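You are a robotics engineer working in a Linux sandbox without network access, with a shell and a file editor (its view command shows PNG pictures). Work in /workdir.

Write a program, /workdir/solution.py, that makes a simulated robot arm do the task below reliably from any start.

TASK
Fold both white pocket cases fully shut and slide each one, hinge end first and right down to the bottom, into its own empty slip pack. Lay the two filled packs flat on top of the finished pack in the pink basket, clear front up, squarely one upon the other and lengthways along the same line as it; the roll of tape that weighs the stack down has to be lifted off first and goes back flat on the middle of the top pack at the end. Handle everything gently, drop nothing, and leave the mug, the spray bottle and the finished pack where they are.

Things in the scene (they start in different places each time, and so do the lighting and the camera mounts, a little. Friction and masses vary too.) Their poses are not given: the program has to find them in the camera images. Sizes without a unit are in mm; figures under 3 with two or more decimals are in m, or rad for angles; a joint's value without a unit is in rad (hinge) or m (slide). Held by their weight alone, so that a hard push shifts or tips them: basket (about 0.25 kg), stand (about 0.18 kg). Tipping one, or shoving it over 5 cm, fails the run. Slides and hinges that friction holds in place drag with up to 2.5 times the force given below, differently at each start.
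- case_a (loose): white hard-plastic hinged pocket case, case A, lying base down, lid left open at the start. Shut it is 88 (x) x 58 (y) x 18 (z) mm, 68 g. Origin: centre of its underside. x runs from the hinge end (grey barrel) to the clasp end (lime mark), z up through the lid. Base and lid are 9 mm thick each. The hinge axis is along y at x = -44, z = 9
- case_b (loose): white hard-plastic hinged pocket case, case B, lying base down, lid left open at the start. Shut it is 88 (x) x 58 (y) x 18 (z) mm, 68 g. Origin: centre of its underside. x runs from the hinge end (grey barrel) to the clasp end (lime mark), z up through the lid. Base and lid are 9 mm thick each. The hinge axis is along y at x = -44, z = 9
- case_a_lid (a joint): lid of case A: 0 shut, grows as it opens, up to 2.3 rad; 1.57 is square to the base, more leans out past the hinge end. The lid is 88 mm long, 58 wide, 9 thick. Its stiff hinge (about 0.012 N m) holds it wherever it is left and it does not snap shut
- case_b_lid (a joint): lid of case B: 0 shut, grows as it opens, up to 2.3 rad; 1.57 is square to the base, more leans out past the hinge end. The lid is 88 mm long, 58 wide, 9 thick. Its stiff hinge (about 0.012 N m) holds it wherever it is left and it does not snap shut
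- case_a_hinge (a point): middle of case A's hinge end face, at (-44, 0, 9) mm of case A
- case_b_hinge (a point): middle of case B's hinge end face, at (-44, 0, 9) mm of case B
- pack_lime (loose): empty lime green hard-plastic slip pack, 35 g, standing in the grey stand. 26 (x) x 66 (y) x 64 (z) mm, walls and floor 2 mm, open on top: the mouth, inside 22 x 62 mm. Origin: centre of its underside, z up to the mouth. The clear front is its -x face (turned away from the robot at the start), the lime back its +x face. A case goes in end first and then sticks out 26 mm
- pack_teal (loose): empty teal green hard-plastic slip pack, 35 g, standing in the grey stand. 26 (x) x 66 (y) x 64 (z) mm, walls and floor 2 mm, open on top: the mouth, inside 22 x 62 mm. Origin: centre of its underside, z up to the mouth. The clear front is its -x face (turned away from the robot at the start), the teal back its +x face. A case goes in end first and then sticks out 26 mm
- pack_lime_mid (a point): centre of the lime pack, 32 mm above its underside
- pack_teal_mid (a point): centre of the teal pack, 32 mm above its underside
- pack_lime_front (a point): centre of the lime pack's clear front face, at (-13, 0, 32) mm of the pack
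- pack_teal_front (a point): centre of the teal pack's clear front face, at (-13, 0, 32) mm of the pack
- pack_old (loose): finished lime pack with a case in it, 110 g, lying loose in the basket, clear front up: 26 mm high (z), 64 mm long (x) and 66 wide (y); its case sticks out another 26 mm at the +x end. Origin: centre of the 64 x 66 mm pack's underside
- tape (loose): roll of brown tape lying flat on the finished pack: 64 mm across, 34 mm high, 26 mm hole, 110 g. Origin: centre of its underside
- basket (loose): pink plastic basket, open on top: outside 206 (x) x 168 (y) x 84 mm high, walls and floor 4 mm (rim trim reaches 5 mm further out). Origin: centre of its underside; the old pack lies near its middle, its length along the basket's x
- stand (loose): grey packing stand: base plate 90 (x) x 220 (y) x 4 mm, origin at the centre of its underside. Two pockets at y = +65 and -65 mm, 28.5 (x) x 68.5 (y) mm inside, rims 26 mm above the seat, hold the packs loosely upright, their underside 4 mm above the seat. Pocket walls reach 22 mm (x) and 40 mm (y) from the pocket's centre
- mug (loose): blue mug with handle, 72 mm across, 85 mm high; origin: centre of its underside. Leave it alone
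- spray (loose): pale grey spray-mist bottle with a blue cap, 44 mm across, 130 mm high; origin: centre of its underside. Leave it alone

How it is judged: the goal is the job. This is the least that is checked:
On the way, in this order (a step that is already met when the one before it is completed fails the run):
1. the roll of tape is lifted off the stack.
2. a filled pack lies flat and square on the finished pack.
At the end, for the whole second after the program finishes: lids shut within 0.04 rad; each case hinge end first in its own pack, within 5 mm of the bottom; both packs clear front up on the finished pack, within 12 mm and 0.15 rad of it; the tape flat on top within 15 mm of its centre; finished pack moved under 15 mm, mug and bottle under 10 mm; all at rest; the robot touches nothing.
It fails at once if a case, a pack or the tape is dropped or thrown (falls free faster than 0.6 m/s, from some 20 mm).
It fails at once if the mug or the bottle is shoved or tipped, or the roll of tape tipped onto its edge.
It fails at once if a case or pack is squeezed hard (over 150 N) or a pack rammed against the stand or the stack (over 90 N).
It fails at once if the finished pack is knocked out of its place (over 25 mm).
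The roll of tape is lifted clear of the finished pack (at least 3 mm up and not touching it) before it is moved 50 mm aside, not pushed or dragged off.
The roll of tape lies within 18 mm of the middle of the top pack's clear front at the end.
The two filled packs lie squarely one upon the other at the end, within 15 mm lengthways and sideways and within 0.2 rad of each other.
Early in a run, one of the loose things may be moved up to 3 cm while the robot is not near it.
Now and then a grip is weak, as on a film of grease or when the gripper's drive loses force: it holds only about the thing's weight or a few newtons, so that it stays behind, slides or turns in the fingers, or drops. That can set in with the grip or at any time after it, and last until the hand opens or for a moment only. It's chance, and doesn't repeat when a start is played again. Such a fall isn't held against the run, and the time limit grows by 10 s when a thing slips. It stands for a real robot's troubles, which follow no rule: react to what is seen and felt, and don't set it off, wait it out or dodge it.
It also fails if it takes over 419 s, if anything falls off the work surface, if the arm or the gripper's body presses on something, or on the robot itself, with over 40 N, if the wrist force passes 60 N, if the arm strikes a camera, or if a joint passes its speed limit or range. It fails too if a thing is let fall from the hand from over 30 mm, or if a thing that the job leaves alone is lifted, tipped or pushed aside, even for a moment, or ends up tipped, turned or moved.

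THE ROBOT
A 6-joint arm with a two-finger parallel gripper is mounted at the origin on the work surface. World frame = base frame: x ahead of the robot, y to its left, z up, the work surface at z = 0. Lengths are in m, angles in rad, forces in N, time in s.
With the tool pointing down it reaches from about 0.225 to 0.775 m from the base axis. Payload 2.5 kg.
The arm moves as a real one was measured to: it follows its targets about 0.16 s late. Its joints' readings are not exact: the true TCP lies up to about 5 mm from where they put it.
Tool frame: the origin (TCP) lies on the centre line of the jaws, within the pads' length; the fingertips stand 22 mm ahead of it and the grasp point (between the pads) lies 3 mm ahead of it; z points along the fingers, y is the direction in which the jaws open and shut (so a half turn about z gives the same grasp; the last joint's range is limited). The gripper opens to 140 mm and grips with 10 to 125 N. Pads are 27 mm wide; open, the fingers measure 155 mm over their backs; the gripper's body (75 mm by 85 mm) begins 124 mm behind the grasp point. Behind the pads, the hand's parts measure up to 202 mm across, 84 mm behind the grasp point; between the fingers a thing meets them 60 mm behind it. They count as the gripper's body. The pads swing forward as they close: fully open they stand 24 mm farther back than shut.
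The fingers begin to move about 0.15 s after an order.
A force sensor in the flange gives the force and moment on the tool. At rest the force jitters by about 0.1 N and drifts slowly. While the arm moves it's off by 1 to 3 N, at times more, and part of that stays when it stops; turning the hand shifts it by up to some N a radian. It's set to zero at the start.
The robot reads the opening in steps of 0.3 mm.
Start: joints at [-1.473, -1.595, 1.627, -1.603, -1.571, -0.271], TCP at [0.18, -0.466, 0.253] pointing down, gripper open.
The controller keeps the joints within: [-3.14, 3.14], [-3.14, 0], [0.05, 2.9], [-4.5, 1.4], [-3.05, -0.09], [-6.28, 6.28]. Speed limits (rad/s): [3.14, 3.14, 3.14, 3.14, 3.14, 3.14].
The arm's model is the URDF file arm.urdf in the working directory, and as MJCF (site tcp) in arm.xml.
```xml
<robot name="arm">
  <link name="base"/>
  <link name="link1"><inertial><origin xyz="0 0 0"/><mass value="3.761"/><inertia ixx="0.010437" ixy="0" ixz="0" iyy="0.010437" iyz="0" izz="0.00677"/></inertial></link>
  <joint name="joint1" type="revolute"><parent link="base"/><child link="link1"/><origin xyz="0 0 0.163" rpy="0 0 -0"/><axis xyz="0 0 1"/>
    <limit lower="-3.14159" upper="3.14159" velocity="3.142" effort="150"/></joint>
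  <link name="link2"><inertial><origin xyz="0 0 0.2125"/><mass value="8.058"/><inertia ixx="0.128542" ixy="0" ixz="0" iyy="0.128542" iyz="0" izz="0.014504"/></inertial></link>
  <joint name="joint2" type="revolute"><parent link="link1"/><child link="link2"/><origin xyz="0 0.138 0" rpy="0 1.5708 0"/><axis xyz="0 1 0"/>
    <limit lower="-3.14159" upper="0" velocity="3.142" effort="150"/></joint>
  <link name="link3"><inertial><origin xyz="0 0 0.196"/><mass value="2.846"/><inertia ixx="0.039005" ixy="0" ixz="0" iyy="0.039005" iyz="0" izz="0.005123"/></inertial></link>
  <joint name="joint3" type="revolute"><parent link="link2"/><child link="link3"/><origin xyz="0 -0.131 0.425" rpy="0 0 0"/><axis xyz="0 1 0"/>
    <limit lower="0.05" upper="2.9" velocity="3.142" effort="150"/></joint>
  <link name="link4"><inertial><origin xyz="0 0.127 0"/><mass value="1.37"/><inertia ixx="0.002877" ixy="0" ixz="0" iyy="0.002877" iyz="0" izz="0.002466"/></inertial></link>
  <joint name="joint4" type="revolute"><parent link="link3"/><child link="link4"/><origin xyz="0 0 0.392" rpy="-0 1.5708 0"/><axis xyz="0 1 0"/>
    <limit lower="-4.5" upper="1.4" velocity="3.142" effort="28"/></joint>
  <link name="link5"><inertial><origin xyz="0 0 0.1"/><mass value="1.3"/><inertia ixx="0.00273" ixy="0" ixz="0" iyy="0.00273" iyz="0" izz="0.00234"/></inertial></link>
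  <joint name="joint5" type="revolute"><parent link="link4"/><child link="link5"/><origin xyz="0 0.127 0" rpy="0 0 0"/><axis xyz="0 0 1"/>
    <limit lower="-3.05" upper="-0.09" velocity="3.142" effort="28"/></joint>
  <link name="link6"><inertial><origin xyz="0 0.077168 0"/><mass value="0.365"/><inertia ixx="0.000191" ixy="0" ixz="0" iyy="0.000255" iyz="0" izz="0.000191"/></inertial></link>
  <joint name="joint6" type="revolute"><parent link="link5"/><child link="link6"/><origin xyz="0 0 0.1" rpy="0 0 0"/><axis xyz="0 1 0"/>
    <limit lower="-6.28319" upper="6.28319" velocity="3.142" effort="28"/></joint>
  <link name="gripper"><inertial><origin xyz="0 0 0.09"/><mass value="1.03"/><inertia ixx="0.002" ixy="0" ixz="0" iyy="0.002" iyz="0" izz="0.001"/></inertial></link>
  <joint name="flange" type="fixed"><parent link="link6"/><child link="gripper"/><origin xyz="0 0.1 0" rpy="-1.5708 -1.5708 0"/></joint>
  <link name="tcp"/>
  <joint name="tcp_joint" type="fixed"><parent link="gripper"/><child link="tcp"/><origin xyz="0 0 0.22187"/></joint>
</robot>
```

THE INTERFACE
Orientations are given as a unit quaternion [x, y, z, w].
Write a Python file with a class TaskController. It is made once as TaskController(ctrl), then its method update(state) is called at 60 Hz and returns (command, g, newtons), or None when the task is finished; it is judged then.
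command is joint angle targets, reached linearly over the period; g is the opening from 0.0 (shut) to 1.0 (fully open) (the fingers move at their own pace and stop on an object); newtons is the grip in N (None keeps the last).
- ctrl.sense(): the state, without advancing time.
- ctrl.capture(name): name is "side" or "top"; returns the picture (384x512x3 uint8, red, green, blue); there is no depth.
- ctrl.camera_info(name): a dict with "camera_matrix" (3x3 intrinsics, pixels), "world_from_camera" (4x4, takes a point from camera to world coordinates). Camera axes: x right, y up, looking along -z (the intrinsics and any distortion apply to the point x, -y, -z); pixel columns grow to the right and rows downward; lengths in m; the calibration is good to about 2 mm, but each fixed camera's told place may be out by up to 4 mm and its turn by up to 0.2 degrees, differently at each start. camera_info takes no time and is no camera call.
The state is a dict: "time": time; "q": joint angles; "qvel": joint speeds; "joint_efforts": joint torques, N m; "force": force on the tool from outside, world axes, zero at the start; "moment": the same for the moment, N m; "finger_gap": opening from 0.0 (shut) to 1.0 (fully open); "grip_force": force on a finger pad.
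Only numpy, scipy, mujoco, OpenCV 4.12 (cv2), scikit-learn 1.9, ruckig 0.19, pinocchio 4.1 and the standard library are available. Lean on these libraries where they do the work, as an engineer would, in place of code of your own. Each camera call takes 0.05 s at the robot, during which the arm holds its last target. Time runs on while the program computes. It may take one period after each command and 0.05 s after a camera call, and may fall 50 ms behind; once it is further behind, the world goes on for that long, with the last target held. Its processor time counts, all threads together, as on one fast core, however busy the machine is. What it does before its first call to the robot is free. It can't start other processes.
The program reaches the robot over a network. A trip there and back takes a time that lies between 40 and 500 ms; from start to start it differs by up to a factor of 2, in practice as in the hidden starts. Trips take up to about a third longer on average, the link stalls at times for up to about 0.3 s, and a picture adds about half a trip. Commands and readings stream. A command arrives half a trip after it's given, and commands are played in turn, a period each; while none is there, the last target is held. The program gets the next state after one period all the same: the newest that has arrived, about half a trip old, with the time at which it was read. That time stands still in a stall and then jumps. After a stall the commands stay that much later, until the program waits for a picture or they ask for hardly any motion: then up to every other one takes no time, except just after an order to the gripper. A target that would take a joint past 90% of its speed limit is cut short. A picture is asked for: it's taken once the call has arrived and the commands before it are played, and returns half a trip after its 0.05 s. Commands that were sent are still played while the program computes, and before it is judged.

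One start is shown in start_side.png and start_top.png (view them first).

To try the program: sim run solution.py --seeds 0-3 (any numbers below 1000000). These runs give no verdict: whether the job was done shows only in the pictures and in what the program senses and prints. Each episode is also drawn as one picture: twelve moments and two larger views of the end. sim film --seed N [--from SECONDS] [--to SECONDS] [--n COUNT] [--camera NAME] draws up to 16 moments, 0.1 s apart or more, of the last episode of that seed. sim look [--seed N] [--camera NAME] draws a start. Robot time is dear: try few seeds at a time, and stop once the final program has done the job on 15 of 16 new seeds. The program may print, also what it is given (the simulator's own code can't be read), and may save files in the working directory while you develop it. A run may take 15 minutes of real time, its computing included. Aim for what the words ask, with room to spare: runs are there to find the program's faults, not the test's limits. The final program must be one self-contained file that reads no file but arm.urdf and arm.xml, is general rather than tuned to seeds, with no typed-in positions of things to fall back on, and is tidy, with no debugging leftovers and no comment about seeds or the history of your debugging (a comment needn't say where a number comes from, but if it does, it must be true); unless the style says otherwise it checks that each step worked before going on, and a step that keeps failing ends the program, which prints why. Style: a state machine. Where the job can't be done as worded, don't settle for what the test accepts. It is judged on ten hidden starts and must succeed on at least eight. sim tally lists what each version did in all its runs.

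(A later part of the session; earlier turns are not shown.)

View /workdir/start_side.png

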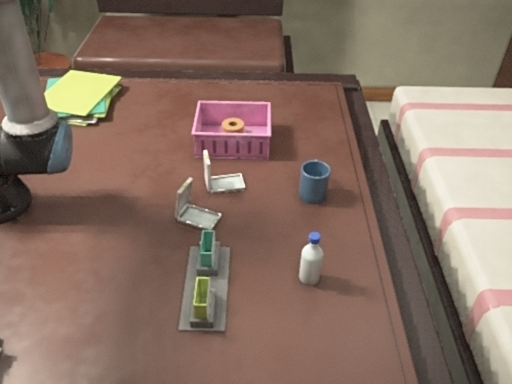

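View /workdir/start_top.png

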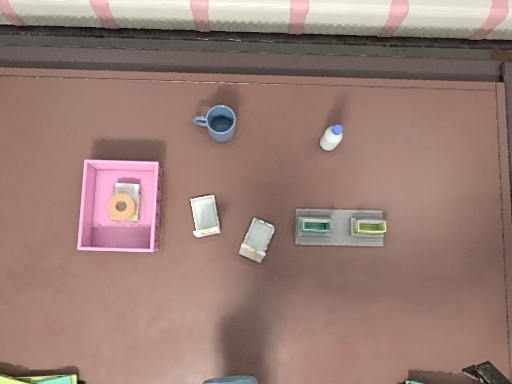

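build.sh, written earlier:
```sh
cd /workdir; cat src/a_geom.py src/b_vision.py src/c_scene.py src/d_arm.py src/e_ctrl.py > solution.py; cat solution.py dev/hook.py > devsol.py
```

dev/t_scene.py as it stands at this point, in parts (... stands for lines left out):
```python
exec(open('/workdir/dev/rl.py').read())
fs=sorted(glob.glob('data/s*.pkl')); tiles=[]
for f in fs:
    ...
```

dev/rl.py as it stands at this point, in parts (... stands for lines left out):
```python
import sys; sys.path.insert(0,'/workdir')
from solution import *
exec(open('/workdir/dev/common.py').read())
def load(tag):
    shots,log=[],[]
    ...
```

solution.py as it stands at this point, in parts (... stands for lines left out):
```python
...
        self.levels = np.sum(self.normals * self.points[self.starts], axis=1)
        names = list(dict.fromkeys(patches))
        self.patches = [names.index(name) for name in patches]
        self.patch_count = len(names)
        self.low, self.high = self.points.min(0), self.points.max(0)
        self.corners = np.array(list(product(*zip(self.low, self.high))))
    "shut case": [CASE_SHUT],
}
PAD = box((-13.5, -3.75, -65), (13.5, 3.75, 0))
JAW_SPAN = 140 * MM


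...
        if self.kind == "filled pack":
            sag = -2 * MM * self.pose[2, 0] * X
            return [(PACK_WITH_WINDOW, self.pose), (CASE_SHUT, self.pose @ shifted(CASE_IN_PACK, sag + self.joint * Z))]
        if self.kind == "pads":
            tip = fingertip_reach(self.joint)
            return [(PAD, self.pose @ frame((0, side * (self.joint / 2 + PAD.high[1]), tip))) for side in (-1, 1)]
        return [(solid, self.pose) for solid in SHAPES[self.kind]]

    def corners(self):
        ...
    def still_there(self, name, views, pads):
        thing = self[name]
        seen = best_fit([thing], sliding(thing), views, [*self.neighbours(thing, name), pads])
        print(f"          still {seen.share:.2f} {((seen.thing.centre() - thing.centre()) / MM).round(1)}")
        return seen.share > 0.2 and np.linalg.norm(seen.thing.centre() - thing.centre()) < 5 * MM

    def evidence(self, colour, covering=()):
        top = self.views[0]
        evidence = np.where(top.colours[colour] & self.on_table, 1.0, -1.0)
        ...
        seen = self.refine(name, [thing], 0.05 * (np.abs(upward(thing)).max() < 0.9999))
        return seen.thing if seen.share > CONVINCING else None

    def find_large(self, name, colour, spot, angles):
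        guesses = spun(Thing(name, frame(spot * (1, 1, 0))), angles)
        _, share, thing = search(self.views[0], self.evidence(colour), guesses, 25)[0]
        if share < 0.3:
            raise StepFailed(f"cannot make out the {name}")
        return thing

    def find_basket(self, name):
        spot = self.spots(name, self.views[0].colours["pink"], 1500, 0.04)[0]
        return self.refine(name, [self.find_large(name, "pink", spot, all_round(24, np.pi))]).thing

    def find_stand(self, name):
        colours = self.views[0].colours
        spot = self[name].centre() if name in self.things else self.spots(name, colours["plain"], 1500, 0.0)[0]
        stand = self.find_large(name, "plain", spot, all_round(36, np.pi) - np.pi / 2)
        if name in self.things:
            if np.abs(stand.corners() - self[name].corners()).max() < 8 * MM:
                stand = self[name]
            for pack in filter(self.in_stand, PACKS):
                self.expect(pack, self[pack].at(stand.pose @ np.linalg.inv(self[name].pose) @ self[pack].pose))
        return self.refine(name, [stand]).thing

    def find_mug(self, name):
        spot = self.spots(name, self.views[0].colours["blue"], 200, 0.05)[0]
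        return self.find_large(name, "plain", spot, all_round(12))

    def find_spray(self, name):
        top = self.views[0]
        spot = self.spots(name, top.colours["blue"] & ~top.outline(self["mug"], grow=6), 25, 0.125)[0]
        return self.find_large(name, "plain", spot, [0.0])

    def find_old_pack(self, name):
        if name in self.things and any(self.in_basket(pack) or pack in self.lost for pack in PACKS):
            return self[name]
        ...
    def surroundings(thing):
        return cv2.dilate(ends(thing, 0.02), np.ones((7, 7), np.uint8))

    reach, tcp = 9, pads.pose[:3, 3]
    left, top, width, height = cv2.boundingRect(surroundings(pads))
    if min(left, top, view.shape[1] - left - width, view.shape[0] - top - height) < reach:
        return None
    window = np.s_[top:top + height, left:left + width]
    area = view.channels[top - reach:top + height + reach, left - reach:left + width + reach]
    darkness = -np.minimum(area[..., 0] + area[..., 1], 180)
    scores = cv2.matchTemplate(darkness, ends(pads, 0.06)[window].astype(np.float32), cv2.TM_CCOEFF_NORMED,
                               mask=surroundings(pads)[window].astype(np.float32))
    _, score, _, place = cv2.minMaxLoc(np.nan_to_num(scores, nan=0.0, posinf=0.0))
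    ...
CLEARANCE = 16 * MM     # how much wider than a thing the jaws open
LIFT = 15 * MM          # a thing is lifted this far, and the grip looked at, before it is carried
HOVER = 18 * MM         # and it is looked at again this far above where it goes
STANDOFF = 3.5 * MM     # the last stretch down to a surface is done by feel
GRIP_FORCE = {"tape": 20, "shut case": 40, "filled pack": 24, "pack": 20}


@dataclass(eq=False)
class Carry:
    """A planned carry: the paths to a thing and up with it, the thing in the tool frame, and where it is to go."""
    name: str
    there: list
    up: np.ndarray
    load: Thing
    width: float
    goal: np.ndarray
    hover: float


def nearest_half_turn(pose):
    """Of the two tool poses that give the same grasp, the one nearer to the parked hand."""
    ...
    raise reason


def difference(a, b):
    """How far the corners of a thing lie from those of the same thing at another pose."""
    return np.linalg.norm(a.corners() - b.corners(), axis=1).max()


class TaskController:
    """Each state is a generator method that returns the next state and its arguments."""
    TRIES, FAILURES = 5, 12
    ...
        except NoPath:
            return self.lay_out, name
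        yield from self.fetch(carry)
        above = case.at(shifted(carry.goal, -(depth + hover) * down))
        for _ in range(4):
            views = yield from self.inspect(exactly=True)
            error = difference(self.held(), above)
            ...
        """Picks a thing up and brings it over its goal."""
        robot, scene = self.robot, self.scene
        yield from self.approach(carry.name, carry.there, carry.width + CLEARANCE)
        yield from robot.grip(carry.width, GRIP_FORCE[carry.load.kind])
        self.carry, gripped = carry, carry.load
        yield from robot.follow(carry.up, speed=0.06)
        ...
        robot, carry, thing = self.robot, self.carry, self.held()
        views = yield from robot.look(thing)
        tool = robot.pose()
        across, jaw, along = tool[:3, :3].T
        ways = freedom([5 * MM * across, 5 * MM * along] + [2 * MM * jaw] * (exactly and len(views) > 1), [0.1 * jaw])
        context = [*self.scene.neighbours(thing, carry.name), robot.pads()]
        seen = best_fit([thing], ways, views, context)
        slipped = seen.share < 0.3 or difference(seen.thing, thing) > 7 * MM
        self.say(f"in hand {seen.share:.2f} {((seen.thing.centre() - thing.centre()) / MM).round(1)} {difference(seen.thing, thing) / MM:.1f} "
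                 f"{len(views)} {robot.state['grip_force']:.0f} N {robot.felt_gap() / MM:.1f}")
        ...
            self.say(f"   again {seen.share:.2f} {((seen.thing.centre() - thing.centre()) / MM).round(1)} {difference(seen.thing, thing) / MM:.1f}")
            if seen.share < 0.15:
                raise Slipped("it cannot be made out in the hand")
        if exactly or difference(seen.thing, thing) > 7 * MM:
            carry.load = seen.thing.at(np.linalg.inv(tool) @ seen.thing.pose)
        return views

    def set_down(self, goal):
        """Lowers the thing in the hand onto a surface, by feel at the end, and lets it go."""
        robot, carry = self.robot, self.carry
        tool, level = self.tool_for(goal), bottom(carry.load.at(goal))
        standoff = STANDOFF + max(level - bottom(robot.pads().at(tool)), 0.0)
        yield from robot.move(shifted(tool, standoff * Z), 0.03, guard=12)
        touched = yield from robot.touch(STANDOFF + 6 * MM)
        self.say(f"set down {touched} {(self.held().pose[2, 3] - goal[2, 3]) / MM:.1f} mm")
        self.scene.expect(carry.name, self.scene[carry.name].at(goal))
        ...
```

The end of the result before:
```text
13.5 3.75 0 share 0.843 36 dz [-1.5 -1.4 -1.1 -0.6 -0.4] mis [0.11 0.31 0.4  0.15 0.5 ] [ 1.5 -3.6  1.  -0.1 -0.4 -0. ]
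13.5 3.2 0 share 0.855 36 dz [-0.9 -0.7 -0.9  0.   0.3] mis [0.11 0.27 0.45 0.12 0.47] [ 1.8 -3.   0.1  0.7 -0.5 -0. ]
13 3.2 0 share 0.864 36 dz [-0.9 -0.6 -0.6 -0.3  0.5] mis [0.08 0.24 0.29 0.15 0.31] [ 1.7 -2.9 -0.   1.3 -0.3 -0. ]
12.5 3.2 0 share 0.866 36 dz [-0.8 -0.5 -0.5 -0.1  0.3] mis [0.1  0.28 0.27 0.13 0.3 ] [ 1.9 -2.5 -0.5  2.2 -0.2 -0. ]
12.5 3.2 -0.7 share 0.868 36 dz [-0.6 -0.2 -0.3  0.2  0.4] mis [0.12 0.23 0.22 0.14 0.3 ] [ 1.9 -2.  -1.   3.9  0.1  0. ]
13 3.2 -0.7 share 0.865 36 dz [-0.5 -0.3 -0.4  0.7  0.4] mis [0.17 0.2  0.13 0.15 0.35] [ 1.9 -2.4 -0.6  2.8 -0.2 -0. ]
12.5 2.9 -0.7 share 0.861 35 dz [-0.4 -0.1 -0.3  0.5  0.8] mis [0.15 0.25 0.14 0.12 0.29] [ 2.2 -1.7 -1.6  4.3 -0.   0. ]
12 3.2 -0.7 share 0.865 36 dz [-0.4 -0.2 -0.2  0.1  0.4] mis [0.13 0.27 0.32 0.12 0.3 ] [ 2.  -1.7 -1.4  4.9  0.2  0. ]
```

```bash
cd /workdir; cat > dev/t7.py <<'E'
exec(open('/workdir/dev/rl.py').read())
shots,log=load('018527'); tiles=[]
p=things(shots[31])['basket'].centre()
for k in (0,1):
  for i in (31,35):
    v=views(shots[i])[k]; tiles+=[tile(v,[],p,60,4),tile(v,list(things(shots[i]).values()),p,60,4)]
sheet(tiles,4)
shots,log=load('004726')
for a,b in ((108.5,112),(211,215)):
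    m=(log[:,0]>a)&(log[:,0]<b); print(np.round(log[m][::6,:7],1))
E
python dev/t7.py
```

View /workdir/pics/z1.png

```text
[[ 1.085e+02 -5.000e-01  0.000e+00 -6.000e-01  7.400e+01  0.000e+00
   7.400e+01]
 [ 1.086e+02 -1.200e+00  4.000e-01 -2.000e-01  7.400e+01  0.000e+00
   7.400e+01]
 [ 1.086e+02 -4.000e-01  2.000e-01  2.000e-01  7.400e+01  0.000e+00
   7.210e+01]
 [ 1.088e+02 -4.000e-01  1.000e-01 -3.000e-01  7.400e+01  0.000e+00
   6.820e+01]
 [ 1.089e+02 -2.000e-01 -2.000e-01 -2.000e-01  7.400e+01  0.000e+00
   6.420e+01]
 [ 1.090e+02 -5.000e-01 -1.000e-01  1.000e-01  7.400e+01  0.000e+00
   6.030e+01]
 [ 1.091e+02 -4.000e-01  2.000e-01 -2.000e-01  7.400e+01  0.000e+00
   5.640e+01]
 [ 1.092e+02 -2.000e-01  1.000e-01 -1.000e-01  7.400e+01  0.000e+00
   5.250e+01]
 [ 1.093e+02 -3.000e-01 -1.000e-01 -5.000e-01  7.070e+01  0.000e+00
   4.860e+01]
 [ 1.094e+02 -0.000e+00 -2.000e-01  0.000e+00  6.710e+01  0.000e+00
   4.470e+01]
 [ 1.095e+02 -3.000e-01  4.000e-01 -4.000e-01  6.220e+01  0.000e+00
   4.400e+01]
 [ 1.096e+02  7.000e-01  1.000e+00  6.000e-01  5.800e+01  1.000e+00
   4.400e+01]
 [ 1.097e+02  1.700e+00 -2.000e-01  3.900e+00  5.570e+01  3.980e+01
   4.400e+01]
 [ 1.098e+02  1.100e+00 -3.000e-01  2.900e+00  5.570e+01  3.970e+01
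   4.400e+01]
 [ 1.099e+02  1.100e+00 -4.000e-01  3.000e+00  5.570e+01  3.970e+01
   4.400e+01]
 [ 1.100e+02  1.700e+00 -4.000e-01  3.100e+00  5.570e+01  3.970e+01
   4.400e+01]
 [ 1.100e+02  1.300e+00 -8.000e-01  3.200e+00  5.570e+01  3.970e+01
   4.400e+01]
 [ 1.102e+02  1.100e+00 -4.000e-01  3.000e+00  5.570e+01  3.970e+01
   4.400e+01]
 [ 1.103e+02  1.300e+00 -5.000e-01  3.000e+00  5.570e+01  3.970e+01
   4.400e+01]
 [ 1.104e+02  3.000e-01 -4.000e-01  1.200e+00  5.570e+01  3.970e+01
   4.400e+01]
 [ 1.105e+02 -5.000e-01 -1.000e-01 -9.000e-01  5.570e+01  4.000e+01
   4.400e+01]
 [ 1.106e+02 -1.200e+00 -3.000e-01 -7.000e-01  5.570e+01  4.000e+01
   4.400e+01]
 [ 1.107e+02 -1.200e+00 -3.000e-01 -1.400e+00  5.570e+01  4.000e+01
   4.400e+01]
 [ 1.108e+02 -1.200e+00 -7.000e-01 -1.500e+00  5.570e+01  4.000e+01
   4.400e+01]
 [ 1.109e+02 -1.000e+00  4.000e-01 -1.300e+00  5.570e+01  4.000e+01
   4.400e+01]]
[[ 2.110e+02 -1.200e+00  8.000e-01 -1.000e+00  8.200e+01  0.000e+00
   8.200e+01]
 [ 2.111e+02 -6.000e-01 -2.000e-01 -6.000e-01  8.200e+01  0.000e+00
   8.200e+01]
 [ 2.112e+02 -1.200e+00  5.000e-01 -1.000e+00  8.200e+01  0.000e+00
   8.200e+01]
 [ 2.113e+02 -2.000e-01  3.000e-01 -5.000e-01  8.200e+01  0.000e+00
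   8.200e+01]
 [ 2.114e+02 -1.500e+00 -4.000e-01 -1.200e+00  8.200e+01  0.000e+00
   8.200e+01]
 [ 2.115e+02 -5.000e-01 -0.000e+00 -1.000e+00  8.200e+01  0.000e+00
   8.200e+01]
 [ 2.116e+02 -1.200e+00  3.000e-01 -4.000e-01  8.200e+01  0.000e+00
   8.200e+01]
 [ 2.117e+02 -1.200e+00  5.000e-01  1.000e-01  8.200e+01  0.000e+00
   8.200e+01]
 [ 2.118e+02 -6.000e-01 -1.000e-01 -9.000e-01  8.200e+01  0.000e+00
   8.200e+01]
 [ 2.119e+02 -8.000e-01  0.000e+00 -4.000e-01  8.200e+01  0.000e+00
   8.200e+01]
 [ 2.120e+02 -1.300e+00 -2.000e-01 -5.000e-01  8.200e+01  0.000e+00
   7.880e+01]
 [ 2.121e+02 -9.000e-01  4.000e-01 -1.200e+00  8.200e+01  0.000e+00
   7.490e+01]
 [ 2.122e+02 -8.000e-01 -3.000e-01 -1.000e+00  8.200e+01  0.000e+00
   7.090e+01]
 [ 2.123e+02 -9.000e-01 -1.000e-01 -9.000e-01  8.200e+01  0.000e+00
   6.700e+01]
 [ 2.124e+02 -8.000e-01 -2.000e-01 -7.000e-01  8.130e+01  0.000e+00
   6.310e+01]
 [ 2.125e+02 -6.000e-01 -2.000e-01 -8.000e-01  7.770e+01  0.000e+00
   5.920e+01]
 [ 2.126e+02 -1.000e+00 -1.000e-01 -7.000e-01  7.400e+01  0.000e+00
   5.530e+01]
 [ 2.127e+02 -1.000e+00 -4.000e-01 -6.000e-01  6.940e+01  0.000e+00
   5.200e+01]
 [ 2.128e+02 -4.100e+00  1.200e+00  8.600e+00  6.580e+01  9.000e+00
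   5.200e+01]
 [ 2.129e+02 -2.700e+00  7.000e-01  3.900e+00  6.500e+01  2.390e+01
   5.200e+01]
 [ 2.130e+02 -2.800e+00  8.000e-01  4.000e+00  6.500e+01  2.390e+01
   5.200e+01]
 [ 2.131e+02 -2.400e+00  5.000e-01  3.700e+00  6.500e+01  2.390e+01
   5.200e+01]
 [ 2.132e+02 -2.900e+00  8.000e-01  3.800e+00  6.500e+01  2.390e+01
   5.200e+01]
 [ 2.133e+02 -2.700e+00  7.000e-01  3.800e+00  6.500e+01  2.390e+01
   5.200e+01]
 [ 2.134e+02 -2.800e+00  5.000e-01  3.900e+00  6.500e+01  2.390e+01
   5.200e+01]
 [ 2.135e+02 -2.400e+00  4.000e-01  3.100e+00  6.500e+01  2.390e+01
   5.200e+01]
 [ 2.136e+02 -1.200e+00  0.000e+00 -1.600e+00  6.500e+01  2.440e+01
   5.200e+01]
 [ 2.137e+02 -1.600e+00 -2.000e-01 -1.600e+00  6.500e+01  2.520e+01
   5.200e+01]
 [ 2.138e+02 -4.000e-01  1.000e-01 -4.000e+00  6.450e+01  3.350e+01
   5.200e+01]
 [ 2.139e+02 -7.000e-01  4.000e-01 -2.300e+00  6.450e+01  3.320e+01
   5.200e+01]
 [ 2.140e+02 -2.000e-01  1.100e+00 -2.400e+00  6.450e+01  3.320e+01
   5.200e+01]
 [ 2.141e+02 -5.000e-01  9.000e-01 -1.300e+00  6.450e+01  3.320e+01
   5.200e+01]
 [ 2.148e+02 -5.000e-01  4.000e-01 -1.800e+00  6.450e+01  3.320e+01
   5.200e+01]
 [ 2.149e+02 -4.000e-01  7.000e-01 -1.700e+00  6.450e+01  3.320e+01
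   5.200e+01]]
```

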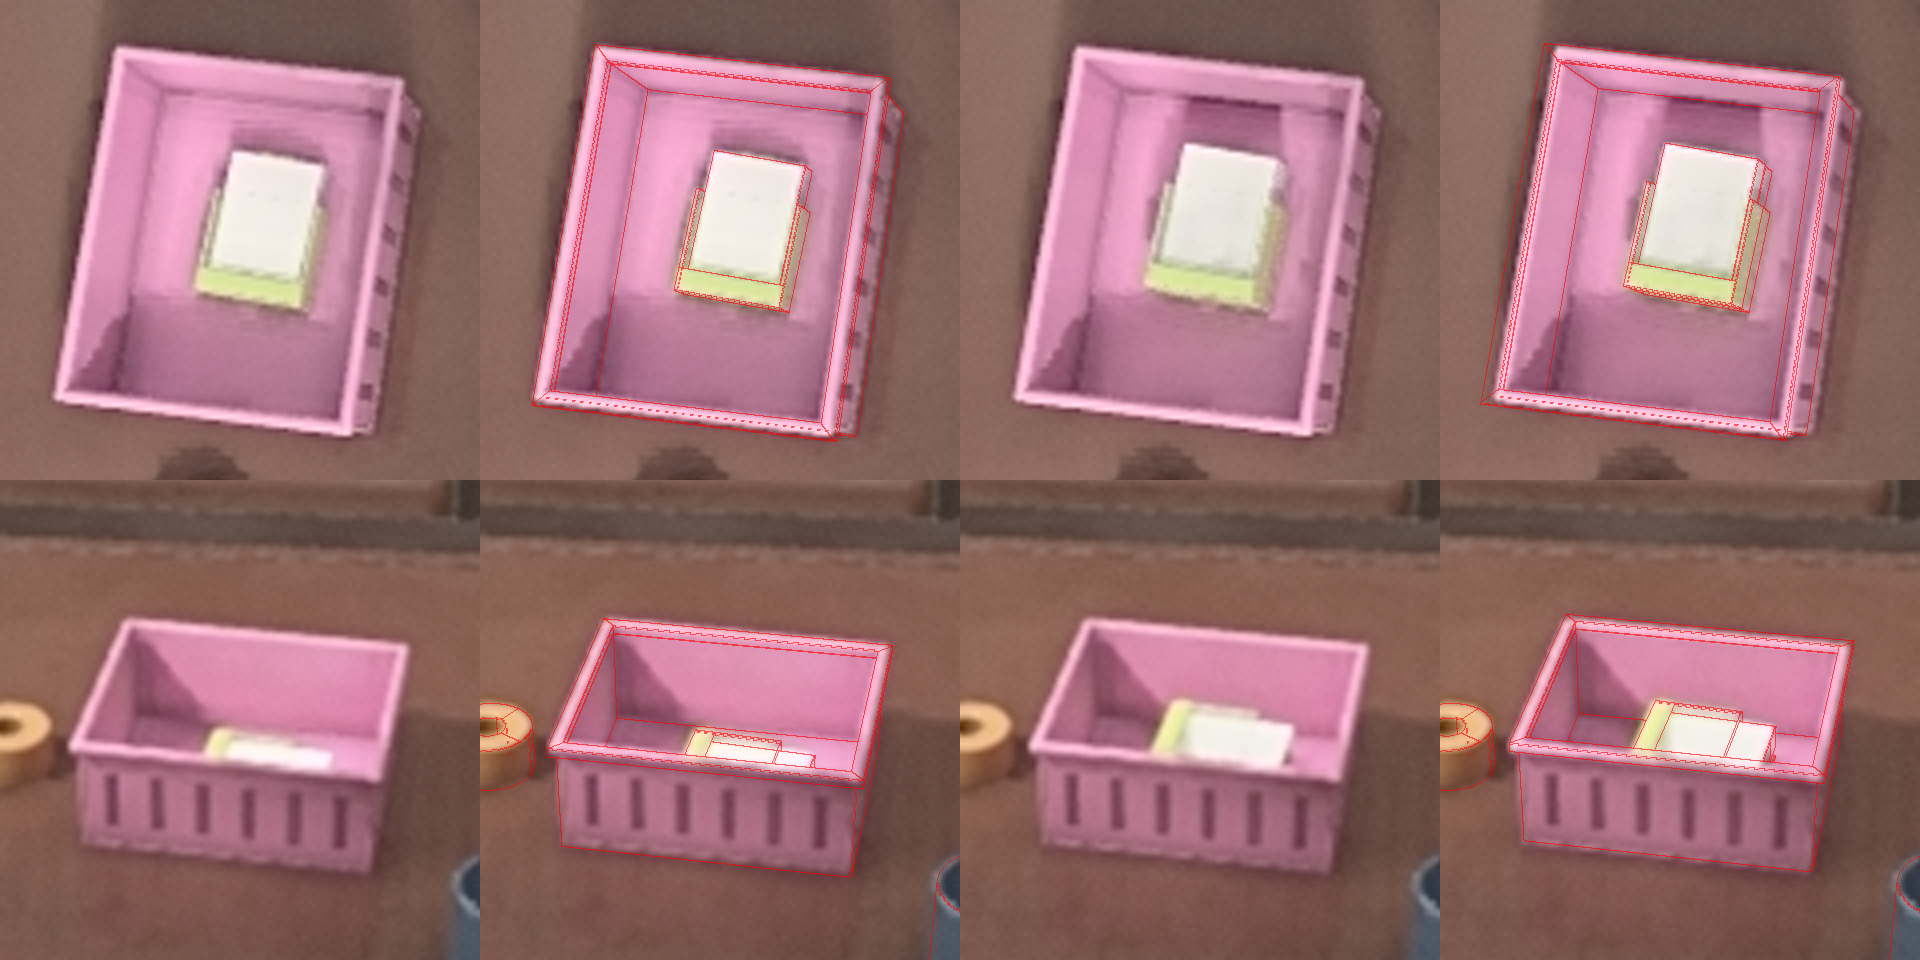

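```bash
cd /workdir; python - <<'E'
exec(open('dev/ed.py').read())
sub('a_geom.py','JAW_SPAN =','PAD_AS_SEEN = box((-13, -3.2, -65), (13, 3.2, -0.5))     # its rounded edges make it look smaller\nJAW_SPAN =')
between('a_geom.py','        if self.kind == "pads":','        return [(solid, self.pose) for','''        if self.kind in ("pads", "pads as seen"):
            pad, tip = PAD if self.kind == "pads" else PAD_AS_SEEN, fingertip_reach(self.joint)
            return [(pad, self.pose @ frame((0, side * (self.joint / 2 + pad.high[1]), tip))) for side in (-1, 1)]
''')
sub('d_arm.py','''    reach, tcp = 9, pads.pose[:3, 3]''','''    pads = replace(pads, kind="pads as seen")
    reach, tcp = 9, pads.pose[:3, 3]''')
between('d_arm.py','    area = view.channels[top - reach','    scores = cv2','''    brightness = view.channels[..., 0]
    darkness = np.where(view.colours["plain"] & (brightness < 170), 1.0, np.clip((75 - brightness) / 30, 0, 1))
    darkness = darkness[top - reach:top + height + reach, left - reach:left + width + reach].astype(np.float32)
''')
between('c_scene.py','        print(f"          still','    def evidence(','''        drift = max(np.linalg.norm(np.diff(view.camera.project([seen.thing.centre(), thing.centre()]), axis=0))
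                    for view in views)
        print(f"          still {seen.share:.2f} {drift:.1f}")
        return seen.share > 0.2 and drift < 2.2

''')
between('c_scene.py','    def find_large(','    def find_old_pack','''    def find_large(self, name, colour, spot, angles):
        """Finds a thing by its outline; where that agrees with what was known, keeps the latter."""
        guesses = spun(Thing(name, frame(spot * (1, 1, 0))), angles)
        _, share, thing = search(self.views[0], self.evidence(colour), guesses, 25)[0]
        if share < 0.3:
            raise StepFailed(f"cannot make out the {name}")
        return [thing, self[name]] if name in self.things else [thing]

    def find_basket(self, name):
        spot = self.spots(name, self.views[0].colours["pink"], 1500, 0.04)[0]
        return self.refine(name, self.find_large(name, "pink", spot, all_round(36, np.pi) - np.pi / 2)).thing

    def find_stand(self, name):
        known = self.things.get(name)
        spot = known.centre() if known else self.spots(name, self.views[0].colours["plain"], 1500, 0.0)[0]
        guesses = self.find_large(name, "plain", spot, all_round(36, np.pi) - np.pi / 2)
        stand = self.refine(name, guesses).thing
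        if known and difference(stand, known) > 3 * MM:
            for pack in filter(self.in_stand, PACKS):
                self.expect(pack, self[pack].at(stand.pose @ np.linalg.inv(known.pose) @ self[pack].pose))
        return stand

    def find_mug(self, name):
        spot = self.spots(name, self.views[0].colours["blue"], 200, 0.05)[0]
        return self.find_large(name, "plain", spot, all_round(12))[0]

    def find_spray(self, name):
        top = self.views[0]
        spot = self.spots(name, top.colours["blue"] & ~top.outline(self["mug"], grow=6), 25, 0.125)[0]
        return self.find_large(name, "plain", spot, [0.0])[0]

''')
sub('c_scene.py','''"""Finds a thing by its outline; where that agrees with what was known, keeps the latter."""''','''"""Guesses for a thing: where its outline fits best and, if known, where it was."""''')
sub('c_scene.py','''        stand = self.refine(name, guesses).thing
''','''        packs = [pack for pack in PACKS if self.in_stand(pack)]
        moved = not known or difference(*guesses) > 10 * MM
        context = self.others(name, *packs) if moved else self.others(name)
        stand = best_fit(guesses, sliding(guesses[0]), self.views, context).thing
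''')
sub('c_scene.py','''            for pack in filter(self.in_stand, PACKS):''','''            for pack in packs:''')
sub('c_scene.py','def spun(','''def difference(a, b):
    """How far the corners of a thing lie from those of the same thing at another pose."""
    return np.linalg.norm(a.corners() - b.corners(), axis=1).max()


def spun(''')
between('e_ctrl.py','def difference(','class TaskController','')
sub('e_ctrl.py','''GRIP_FORCE = {"tape": 20, "shut case": 40, "filled pack": 24, "pack": 20}''','''SLIP = 6.5 * MM         # a thing seen farther than this from where it was gripped has slipped
LIGHT_GRIP = 18         # lets a thing slide in the fingers before the wrist is overloaded
FIRM_GRIP = 40          # for a case held out level by its end''')
sub('e_ctrl.py','GRIP_FORCE[carry.load.kind]','FIRM_GRIP if carry.name in CASES else LIGHT_GRIP')
sub('e_ctrl.py','''        above = case.at(shifted(carry.goal, -(depth + hover) * down))
''','''        robot.newtons = LIGHT_GRIP
        above = case.at(shifted(carry.goal, -(depth + hover) * down))
''')
sub('e_ctrl.py','''    hover: float
''','''    hover: float
    sag: float = 0.0
''')
sub('e_ctrl.py','''"""A planned carry: the paths to a thing and up with it, the thing in the tool frame, and where it is to go."""''','''"""A planned carry: the paths to a thing and up with it, the thing in the tool frame, and where it is to go.

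    `sag` is how much lower than `load` says the thing was last seen.
    """''')
between('e_ctrl.py','        across, jaw, along = tool[:3, :3].T','        context = [*self.scene.neighbours(thing, carry.name)','''        jaw = tool[:3, 1]
        level = np.cross(jaw, Z)
        shifts = [5 * MM * np.cross(jaw, level)]
        if len(views) > 1 or abs(level @ views[0].camera.pose[:3, 2]) < 0.4:
            shifts.append(5 * MM * level)
        if len(views) > 1 and exactly:
            shifts.append(2 * MM * jaw)
        ways = freedom(shifts, [0.1 * jaw])
''')
sub('e_ctrl.py','difference(seen.thing, thing) > 7 * MM','difference(seen.thing, thing) > SLIP')
sub('e_ctrl.py','''seen.thing.pose)
        return views''','''seen.thing.pose)
        carry.sag = max(bottom(self.held()) - bottom(seen.thing), 0.0)
        return views''')
sub('e_ctrl.py','standoff = STANDOFF + max(level - bottom(robot.pads().at(tool)), 0.0)','standoff = STANDOFF + max(level - bottom(robot.pads().at(tool)), carry.sag)')
sub('e_ctrl.py','robot.touch(STANDOFF + 6 * MM)','robot.touch(standoff + 7 * MM)')
sub('e_ctrl.py','STANDOFF = 3.5 * MM     #','STANDOFF = 2.5 * MM     #')
E
sh build.sh
cat > dev/mysim.py <<'E'
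"""Rough stand-in world of my own, for exercising recovery logic."""
import sys,os,io,contextlib,traceback; sys.path.insert(0,'/workdir')
os.environ['OMP_NUM_THREADS']='1'
src=open('/workdir/solution.py').read().replace("self.patch_count = len(names)","self.patch_count = len(names); self.names = names")
import types; S=types.ModuleType('sol'); sys.modules['sol']=S; S.__file__='/workdir/solution.py'; exec(compile(src,'/workdir/solution.py','exec'),S.__dict__); globals().update({k:v for k,v in S.__dict__.items() if not k.startswith('__')})
exec(open('/workdir/dev/common.py').read())
INFO=pickle.load(open(glob.glob('/workdir/data/s0_*')[0],'rb'))
def bx(lo,hi,extra=''):
    lo,hi=np.array(lo)/1e3,np.array(hi)/1e3
    return '<geom type="box" pos="%g %g %g" size="%g %g %g" %s/>'%(*(lo+hi)/2,*(hi-lo)/2,extra)
def walls(a,b,c,d,z0,z1,y=0,e=''): return bx((-a,y-b,z0),(-c,y+b,z1),e)+bx((c,y-b,z0),(a,y+b,z1),e)+bx((-c,y-b,z0),(c,y-d,z1),e)+bx((-c,y+d,z0),(c,y+b,z1),e)
class World:
    def __init__(s,seed,event):
        r=s.r=np.random.default_rng(seed); U=r.uniform; s.event=event
        def body(n,p,yaw,g): return '<body name="%s" pos="%g %g %g" euler="0 0 %g"><freejoint/>%s</body>'%(n,*p,yaw,g)
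        B=np.array([U(.54,.58),U(.285,.315),0]); by=U(-.15,.15); St=np.array([U(.525,.57),U(-.28,-.245),0]); sy=U(-.2,.2)
        O=B+[U(-.01,.01),U(-.008,.008),.004]; oy=by+U(-.1,.1)
        x=body('basket',B,by,bx((-103,-84,0),(103,84,4),'mass=".1"')+walls(103,84,99,80,4,84,e='mass=".04"'))
        x+=body('stand',St,sy,bx((-45,-110,0),(45,110,4),'mass=".12"')+walls(22,40,14.25,34.25,4,26,65,'mass=".008"')+walls(22,40,14.25,34.25,4,26,-65,'mass=".008"'))
        x+=body('old',O,oy,bx((-32,-33,0),(32,33,26),'mass=".09"')+bx((32,-29,4),(58,29,22),'mass=".02"'))
        x+=body('tape',O+[0,0,.026],0,'<geom type="cylinder" size=".032 .017" pos="0 0 .017" mass=".11"/>')
        x+=body('mug',[U(.75,.78),U(.03,.09),0],U(1,2),'<geom type="cylinder" size=".036 .0425" pos="0 0 .0425" mass=".2"/>')
        x+=body('spray',[U(.74,.78),U(-.25,-.19),0],0,'<geom type="cylinder" size=".022 .065" pos="0 0 .065" mass=".1"/>')
        for n,k in zip(PACKS,r.permutation([-1,1])):
            x+=body(n,St+turn(sy*Z)@[0,.065*k,.004],sy+np.pi,bx((-13,-33,0),(13,33,2),'mass=".003"')+walls(13,33,11,31,2,64,e='mass=".008"'))
        for n,y in zip(CASES,(U(.09,.115),U(-.06,-.025))):
            x+=body(n,[U(.48,.56),y,0],U(-.4,.4),bx((-44,-29,0),(44,29,9),'mass=".048"')+'<body name="%s lid"><joint name="%s" pos="-.044 0 .009" axis="0 -1 0" range="0 2.3" frictionloss="%g" armature="2e-5" solreffriction=".004 1" solimpfriction=".99 .999 .001" solreflimit=".004 1"/>%s</body>'%(n,n,U(.012,.03),bx((-44,-29,9),(44,29,18),'mass=".02"')))
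        fg=''.join('<body name="f%d"><joint name="f%d" type="slide" axis="0 %d 0" range="-.001 .072" damping="60" armature=".5"/><geom name="p%d" type="box" pos="0 %g -.0325" size=".0135 .00375 .0325" mass=".05" priority="1" friction="1" condim="3" contype="2" conaffinity="1"/><geom type="box" pos="0 %g -.11" size=".018 .018 .04" mass=".01" contype="2" conaffinity="1"/></body>'%(i,i,k,i,k*.00375,k*.014) for i,k in enumerate((-1,1)))
        xml='''<mujoco><compiler angle="radian"/><option timestep="0.00138888889" cone="elliptic" impratio="10" noslip_iterations="3" integrator="implicitfast"/><default><geom friction="%g" solref=".005 1" solimp=".95 .99 .001"/></default>
        <worldbody><geom type="plane" size="2 2 1"/>%s<body name="m" mocap="true"/><body name="hand" gravcomp="1"><freejoint/><inertial pos="0 0 0" mass="1" diaginertia=".02 .02 .02"/>%s</body></worldbody>
        <equality><weld body1="m" body2="hand" solref=".02 1" solimp=".8 .8 .001"/><joint joint1="f0" joint2="f1" solref=".004 1"/></equality>
        <actuator><position joint="f0" kp="20000" forcerange="-20 20"/><position joint="f1" kp="20000" forcerange="-20 20"/></actuator></mujoco>'''%(U(.35,.7),x,fg)
        s.m=mujoco.MjModel.from_xml_string(xml); s.d=mujoco.MjData(s.m); s.arm=Arm(); s.arm.offsets=r.normal(0,.002,6)
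        for n in CASES: s.d.joint(n).qpos=U(1.3,2.0)
        s.q=np.array(INFO['st']['q']); s.g=.14; s.newt=20; s.cmd=deque([(s.q,1.)]*17,maxlen=17); s.place()
        a=s.m.jnt_qposadr[s.m.body('hand').jntadr[0]]; s.d.qpos[a:a+3]=s.d.mocap_pos[0]; s.d.qpos[a+3:a+7]=s.d.mocap_quat[0]; s.d.joint('f0').qpos=s.d.joint('f1').qpos=.07; s.d.ctrl[:]=.07
        s.cams={n:mkcam(INFO[n+'_info']).corrected(np.r_[U(-.003,.003,3),U(-.002,.002,3)]) for n in('top','side')}
        s.states=deque(maxlen=8); s.pads=[s.m.geom('p0').id,s.m.geom('p1').id]; s.hb=[s.m.body(n).id for n in('f0','f1')]
        s.grips=0; s.gt=None; s.weak=None; s.peak=0; s.extra=0; s.notes=[]; mujoco.mj_forward(s.m,s.d); s.step(None); s.init={n:s.T(n) for n in('mug','spray','old','basket','stand')}
    def gap(s): return float(s.d.joint('f0').qpos[0]+s.d.joint('f1').qpos[0])
    def place(s):
        T=s.arm.pose(s.q)@frame(fingertip_reach(np.clip(s.gap(),0,.14))*Z); s.d.mocap_pos[0]=T[:3,3]; s.d.mocap_quat[0]=np.roll(Rotation.from_matrix(T[:3,:3]).as_quat(),1)
    def T(s,n): b=s.d.body(n); return frame(b.xpos,b.xmat.reshape(3,3))
    def step(s,c):
        if c: s.cmd.append((np.array(c[0]),c[1])); s.newt=c[2] or s.newt
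        else: s.cmd.append(s.cmd[-1])
        q,g=s.cmd[0]; q0=s.q; s.m.actuator_forcerange[:]=(-s.newt,s.newt)
        s.d.ctrl[:]+=np.clip(g*.07-s.d.ctrl,-.0014,.0014)
        s.q=q0+(q-q0)*.5; p0,r0=s.d.mocap_pos[0].copy(),s.d.mocap_quat[0].copy(); s.place(); p1,r1=s.d.mocap_pos[0].copy(),s.d.mocap_quat[0].copy(); r1*=np.sign(r0@r1)
        for k in range(1,13):
            s.d.mocap_pos[0]=p0+(p1-p0)*k/12; s.d.mocap_quat[0]=r0+(r1-r0)*k/12; mujoco.mj_step(s.m,s.d)
        F=np.zeros(3); N=0; f=np.zeros(6); b=s.m.geom_bodyid[s.d.contact.geom]
        for i in np.flatnonzero(np.isin(b,s.hb).any(1)):
            mujoco.mj_contactForce(s.m,s.d,i,f); F+=s.d.contact.frame[i].reshape(3,3).T@f[:3]*(1 if b[i,1] in s.hb else -1); N+=f[0]/2
        s.F=.6*getattr(s,'F',F)+.4*F
        if np.linalg.norm(s.F)>s.peak: s.peak=np.linalg.norm(s.F); s.pt=s.now()
        t=s.d.time; holding=N>6 and s.gap()>g*.14+.004
        if holding and s.gt is None: s.gt=t; s.grips+=1
        if s.gt is not None and s.gap()<g*.14-.0005: s.gt=None
        k,delay,dur,cap=s.event
        if s.gt is not None and s.grips==k and s.weak is None and t-s.gt>delay: s.weak=t; print('   >>> weak at %.1f'%s.now(),s.event); s.extra+=10
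        on=s.weak is not None and s.gt is not None and s.grips==k and t-s.weak<dur
        s.m.geom_friction[s.pads,0]=cap/2/s.newt if on else 1
        s.states.append(dict(time=s.now(),q=s.q.copy(),force=s.F+s.r.normal(0,.25,3),finger_gap=round(s.gap()/.0003)*.0003/.14,grip_force=N))
    def now(s): return s.d.time+getattr(s,'cpu',0)
    def sense(s): return s.states[0]
    def camera_info(s,n): return INFO[n+'_info']
    def things(s):
        t={n:Thing(n,s.T(n)) for n in('basket','stand','tape','mug','spray')}
        t['old']=Thing('filled pack',s.T('old')@frame((-.032,0,.013),FRONT_UP))
        for n in CASES: t[n]=Thing('case',s.T(n),float(s.d.joint(n).qpos[0]))
        for n in PACKS: t[n]=Thing('pack',s.T(n))
        return t
    def capture(s,name):
        for _ in range(20): s.step(None)
        cam=s.cams[name]; c=Canvas(cam,(0,0),(512,384),2); col=[(150,115,105)]
        base=dict(basket=(245,160,205),stand=(150,150,148),tape=(235,190,148),mug=(105,125,160),spray=(225,225,220),old=(205,225,135),lime=(205,225,135),teal=(120,200,175),pads=(60,58,55))
        ts=s.things(); ts['pads']=Thing('pads as seen',s.T('hand')@frame(-fingertip_reach(np.clip(s.gap(),0,.14))*Z),s.gap())
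        for n,t in ts.items():
            parts=t.parts()
            if n in PACKS and any(np.linalg.norm(ts[k].centre()-t.centre())<.04 for k in CASES): parts=[(PACK_WITH_WINDOW,t.pose)]
            if n in CASES and t.joint<.02: parts=[(CASE_SHUT,t.pose)]
            for k,(so,T) in enumerate(parts):
                c0=c.count; c.draw_solid(so,T)
                for j in range(c.count-c0):
                    nl=so.normals[so.patches.index(j)]; nn=T[:3,:3]@nl; b=base.get(n,(240,242,238)); nm=so.names[j]
                    if so is CASE_SHUT: b=(240,242,238)
                    if nm=='clasp': b=(205,225,135)
                    if nm=='inside': b=(205,215,208)
                    if so is PACK and nm==(1,3): b=(190,195,185)
                    if n=='spray' and k==1: b=(90,115,215)
                    col.append(np.array(b)*(.66+.34*nn[2]+.1*nn[0]+.06*nn[1])*(.75 if nm=='floor' else 1))
        im=c.painted(np.array(col)); a=s.arm.shadow(s.q,s.gap(),cam); im[cv2.erode(a.view(np.uint8),np.ones((5,5)))>0]=(70,70,70)
        im=np.clip(cv2.GaussianBlur(im,(0,0),.5)+s.r.normal(0,1.5,im.shape),0,255).astype(np.uint8); s.last=getattr(s,'last',{}); s.last[name]=im; return im
    def verdict(s):
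        t=s.things(); bad=[]; o=t['old'].pose; zs=[]
        for n in PACKS:
            e=apply(np.linalg.inv(o),apply(t[n].pose,PACK_MIDDLE))-PACK_MIDDLE; zs.append(-e[0])
            if np.abs(e[1:]).max()>.012 or np.linalg.norm(turn_vector(t[n].pose[:3,:3]@o[:3,:3].T))>.15: bad.append(n+' off')
            if not any(np.linalg.norm(apply(t[k].pose,CASE_HINGE)-apply(t[n].pose,[0,0,.002]))<.006 and t[k].joint<.04 for k in CASES): bad.append(n+' case')
        if np.linalg.norm(t['tape'].centre()-apply(o,PACK_MIDDLE)-.082*Z)>.012: bad.append('tape')
        for n,l in (('mug',.005),('spray',.005),('old',.015),('basket',.05),('stand',.05)):
            if np.linalg.norm((s.T(n)-s.init[n])[:3,3])>l: bad.append(n+' moved')
        if s.peak>60: bad.append('force %.0f at %.0f'%(s.peak,s.pt))
        if s.now()>419+s.extra: bad.append('time')
        return bad
def episode(seed):
    r=np.random.default_rng(seed+999); k=int(r.choice([1,4,5,6,7,8,9,10,4,6,7])); ev=(k,round(r.choice([0,r.uniform(0,3),r.uniform(2,7),r.uniform(2,10)]),1),r.choice([99,99,.15,.4]),round(r.choice([r.uniform(.3,1.3),r.uniform(.3,1.3),r.uniform(1,4)]),1))
    if seed%100==0: ev=(0,0,0,0)
    out=io.StringIO()
    with contextlib.redirect_stdout(out):
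        w=World(seed,ev); tc=TaskController(w); up=tc.scene.update; n=[0]
        def upd(v):
            try: up(v)
            finally:
                tr=w.things(); o=[]
                for k,t in tc.scene.things.items():
                    if k in CASES+PACKS+('tape',):
                        e=np.linalg.norm(t.pose[:3,3]-tr[k].pose[:3,3])*1e3; u=upward(tr[k])
                        if e>4 or np.abs(u).max()<.99 or k in lost: o.append('%s err %.0f true %s up %s j%.2f | est %s %s up %s j%.3f'%(k,e,(tr[k].centre()*1e3).round(),u.round(2),tr[k].joint,t.kind,(t.centre()*1e3).round(),upward(t).round(2),t.joint))
                if o and len(v)>1:
                    print('      ##',' ; '.join(o)); n[0]+=1
                    if n[0]<3: pickle.dump(([(x.camera.matrix,x.camera.pose,x.picture,x.hidden) for x in v],{k:(t.kind,t.pose,t.joint) for k,t in tc.scene.things.items()}),open('/tmp/my_%d_%d.pkl'%(seed,n[0]),'wb'))
        def upd2(v):
            nonlocal lost; lost=set(tc.scene.lost); upd(v)
        lost=set(); tc.scene.update=upd2; w.cpu=0
        try:
            while w.now()<440:
                t0=time.process_time(); p0=w.d.time; c=tc.update(w.sense()); dt=time.process_time()-t0
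                if dt>.1: w.cpu+=max(dt-.25*(w.d.time>p0),0)
                if c is None: break
                w.step(c)
        except Exception: print(traceback.format_exc()); print('EXC')
    txt=out.getvalue(); open('/tmp/my_%d.log'%seed,'w').write(txt)
    fails=[l.split('s  ')[1][:70] for l in txt.splitlines() if 'failed' in l or 'giving' in l]
    return '%d %s %s t=%.0f F=%.0f %s %s'%(seed,w.verdict() or 'OK',tuple(float(e) for e in ev),w.now(),w.peak,'EXC' if 'EXC' in txt else '',fails[:3])
if __name__=='__main__':
    from multiprocessing import Pool
    seeds=[x for a in sys.argv[1:] for x in (range(int(a.split('-')[0]),int(a.split('-')[-1])+1))]
    with Pool(4) as p:
        for r in p.imap(episode,seeds): print(r,flush=True)
E
export OMP_NUM_THREADS=1; time python dev/mysim.py 0-3; cat /tmp/my_0.log | cut -c1-200
```

```text
0 OK (0.0, 0.0, 0.0, 0.0) t=254 F=14  []
1 ['teal case'] (5.0, 4.4, 0.15, 0.6) t=275 F=14  ["'insert case B teal' failed: it slid out of the fingers", "'insert case B teal' failed: the case is the wrong way round", "'put back' failed: out of reach"]
2 OK (6.0, 2.9, 99.0, 0.5) t=323 F=14  ["'lay out teal' failed: it slid out of the fingers"]
3 OK (9.0, 1.1, 0.4, 0.5) t=276 F=14  ["'stack pack teal' failed: it has moved in the fingers"]
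   0.0 s  calibrate
  22.6 s  8 sightings agree to 0.3 pixels
  26.0 s  lift tape
          still 0.92 0.3
  35.1 s  in hand 0.87 [-0.1  0.   0.1] 0.2 1 18 N 63.9
  38.7 s  in hand 0.95 [ 0.3 -0.   0.1] 0.8 1 18 N 63.9
  42.6 s  set down True 0.0 mm
  46.8 s  fold lid case A
          still 0.97 0.0
  57.8 s  press lid case A
  65.2 s  lid is down to -0.4 mm
  68.3 s  fold lid case B
          still 0.95 0.0
  77.6 s  press lid case B
  84.9 s  lid is down to -0.4 mm
  87.9 s  insert case A lime
          still 0.97 0.0
  96.1 s  in hand 0.97 [-0.2  0.   0. ] 0.3 2 40 N 57.6
 100.6 s  in hand 0.92 [ 0.3  0.3 -0.6] 1.2 2 18 N 57.9
 100.6 s  case was 1.2 mm off, clasp 1.60
 109.6 s  bottom True -0.3 mm
 113.5 s  insert case B teal
          still 0.98 0.0
 122.3 s  in hand 0.98 [-0.4  0.1  0.2] 0.6 2 40 N 57.6
 127.1 s  in hand 0.93 [ 0.2  0.1 -0.8] 1.2 2 18 N 57.9
 127.1 s  case was 1.2 mm off, clasp 1.56
 136.0 s  bottom True -0.2 mm
 140.0 s  lay out teal
          still 0.90 0.0
 149.3 s  in hand 0.95 [-0.1 -0.  -0.3] 0.5 2 18 N 65.7
 154.5 s  in hand 0.96 [-0.1  0.   0.2] 0.5 2 18 N 65.7
 158.1 s  set down True 0.2 mm
 162.9 s  stack pack teal
          still 0.97 0.1
 170.6 s  in hand 0.97 [ 0.3 -0.   0.4] 0.5 1 18 N 65.7
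 175.3 s  in hand 0.92 [-0.5  0.1  0.1] 0.8 1 18 N 65.7
 178.6 s  set down True 0.3 mm
 183.5 s  lay out lime
          still 0.84 0.0
 193.8 s  in hand 0.92 [-0.1 -0.  -0.3] 0.3 2 18 N 65.7
 199.5 s  in hand 0.96 [-0.   0.   0.1] 0.4 2 18 N 65.7
 202.9 s  set down True 0.3 mm
 207.6 s  stack pack lime
          still 0.97 0.1
 217.5 s  in hand 0.95 [ 0.1 -0.   0.3] 0.3 1 18 N 65.7
 222.0 s  in hand 0.94 [-0.6  0.1 -0.1] 0.7 1 18 N 65.7
 225.5 s  set down True 0.3 mm
 230.2 s  replace tape
          still 0.96 0.1
 239.7 s  in hand 0.97 [ 0.7 -0.1  0.1] 0.8 1 18 N 63.9
 242.7 s  in hand 0.91 [ 0.2 -0.  -0.2] 0.6 1 18 N 63.9
 246.6 s  set down True 0.1 mm
 250.6 s  done

real	1m59.841s
user	6m15.847s
sys	0m1.253s
```

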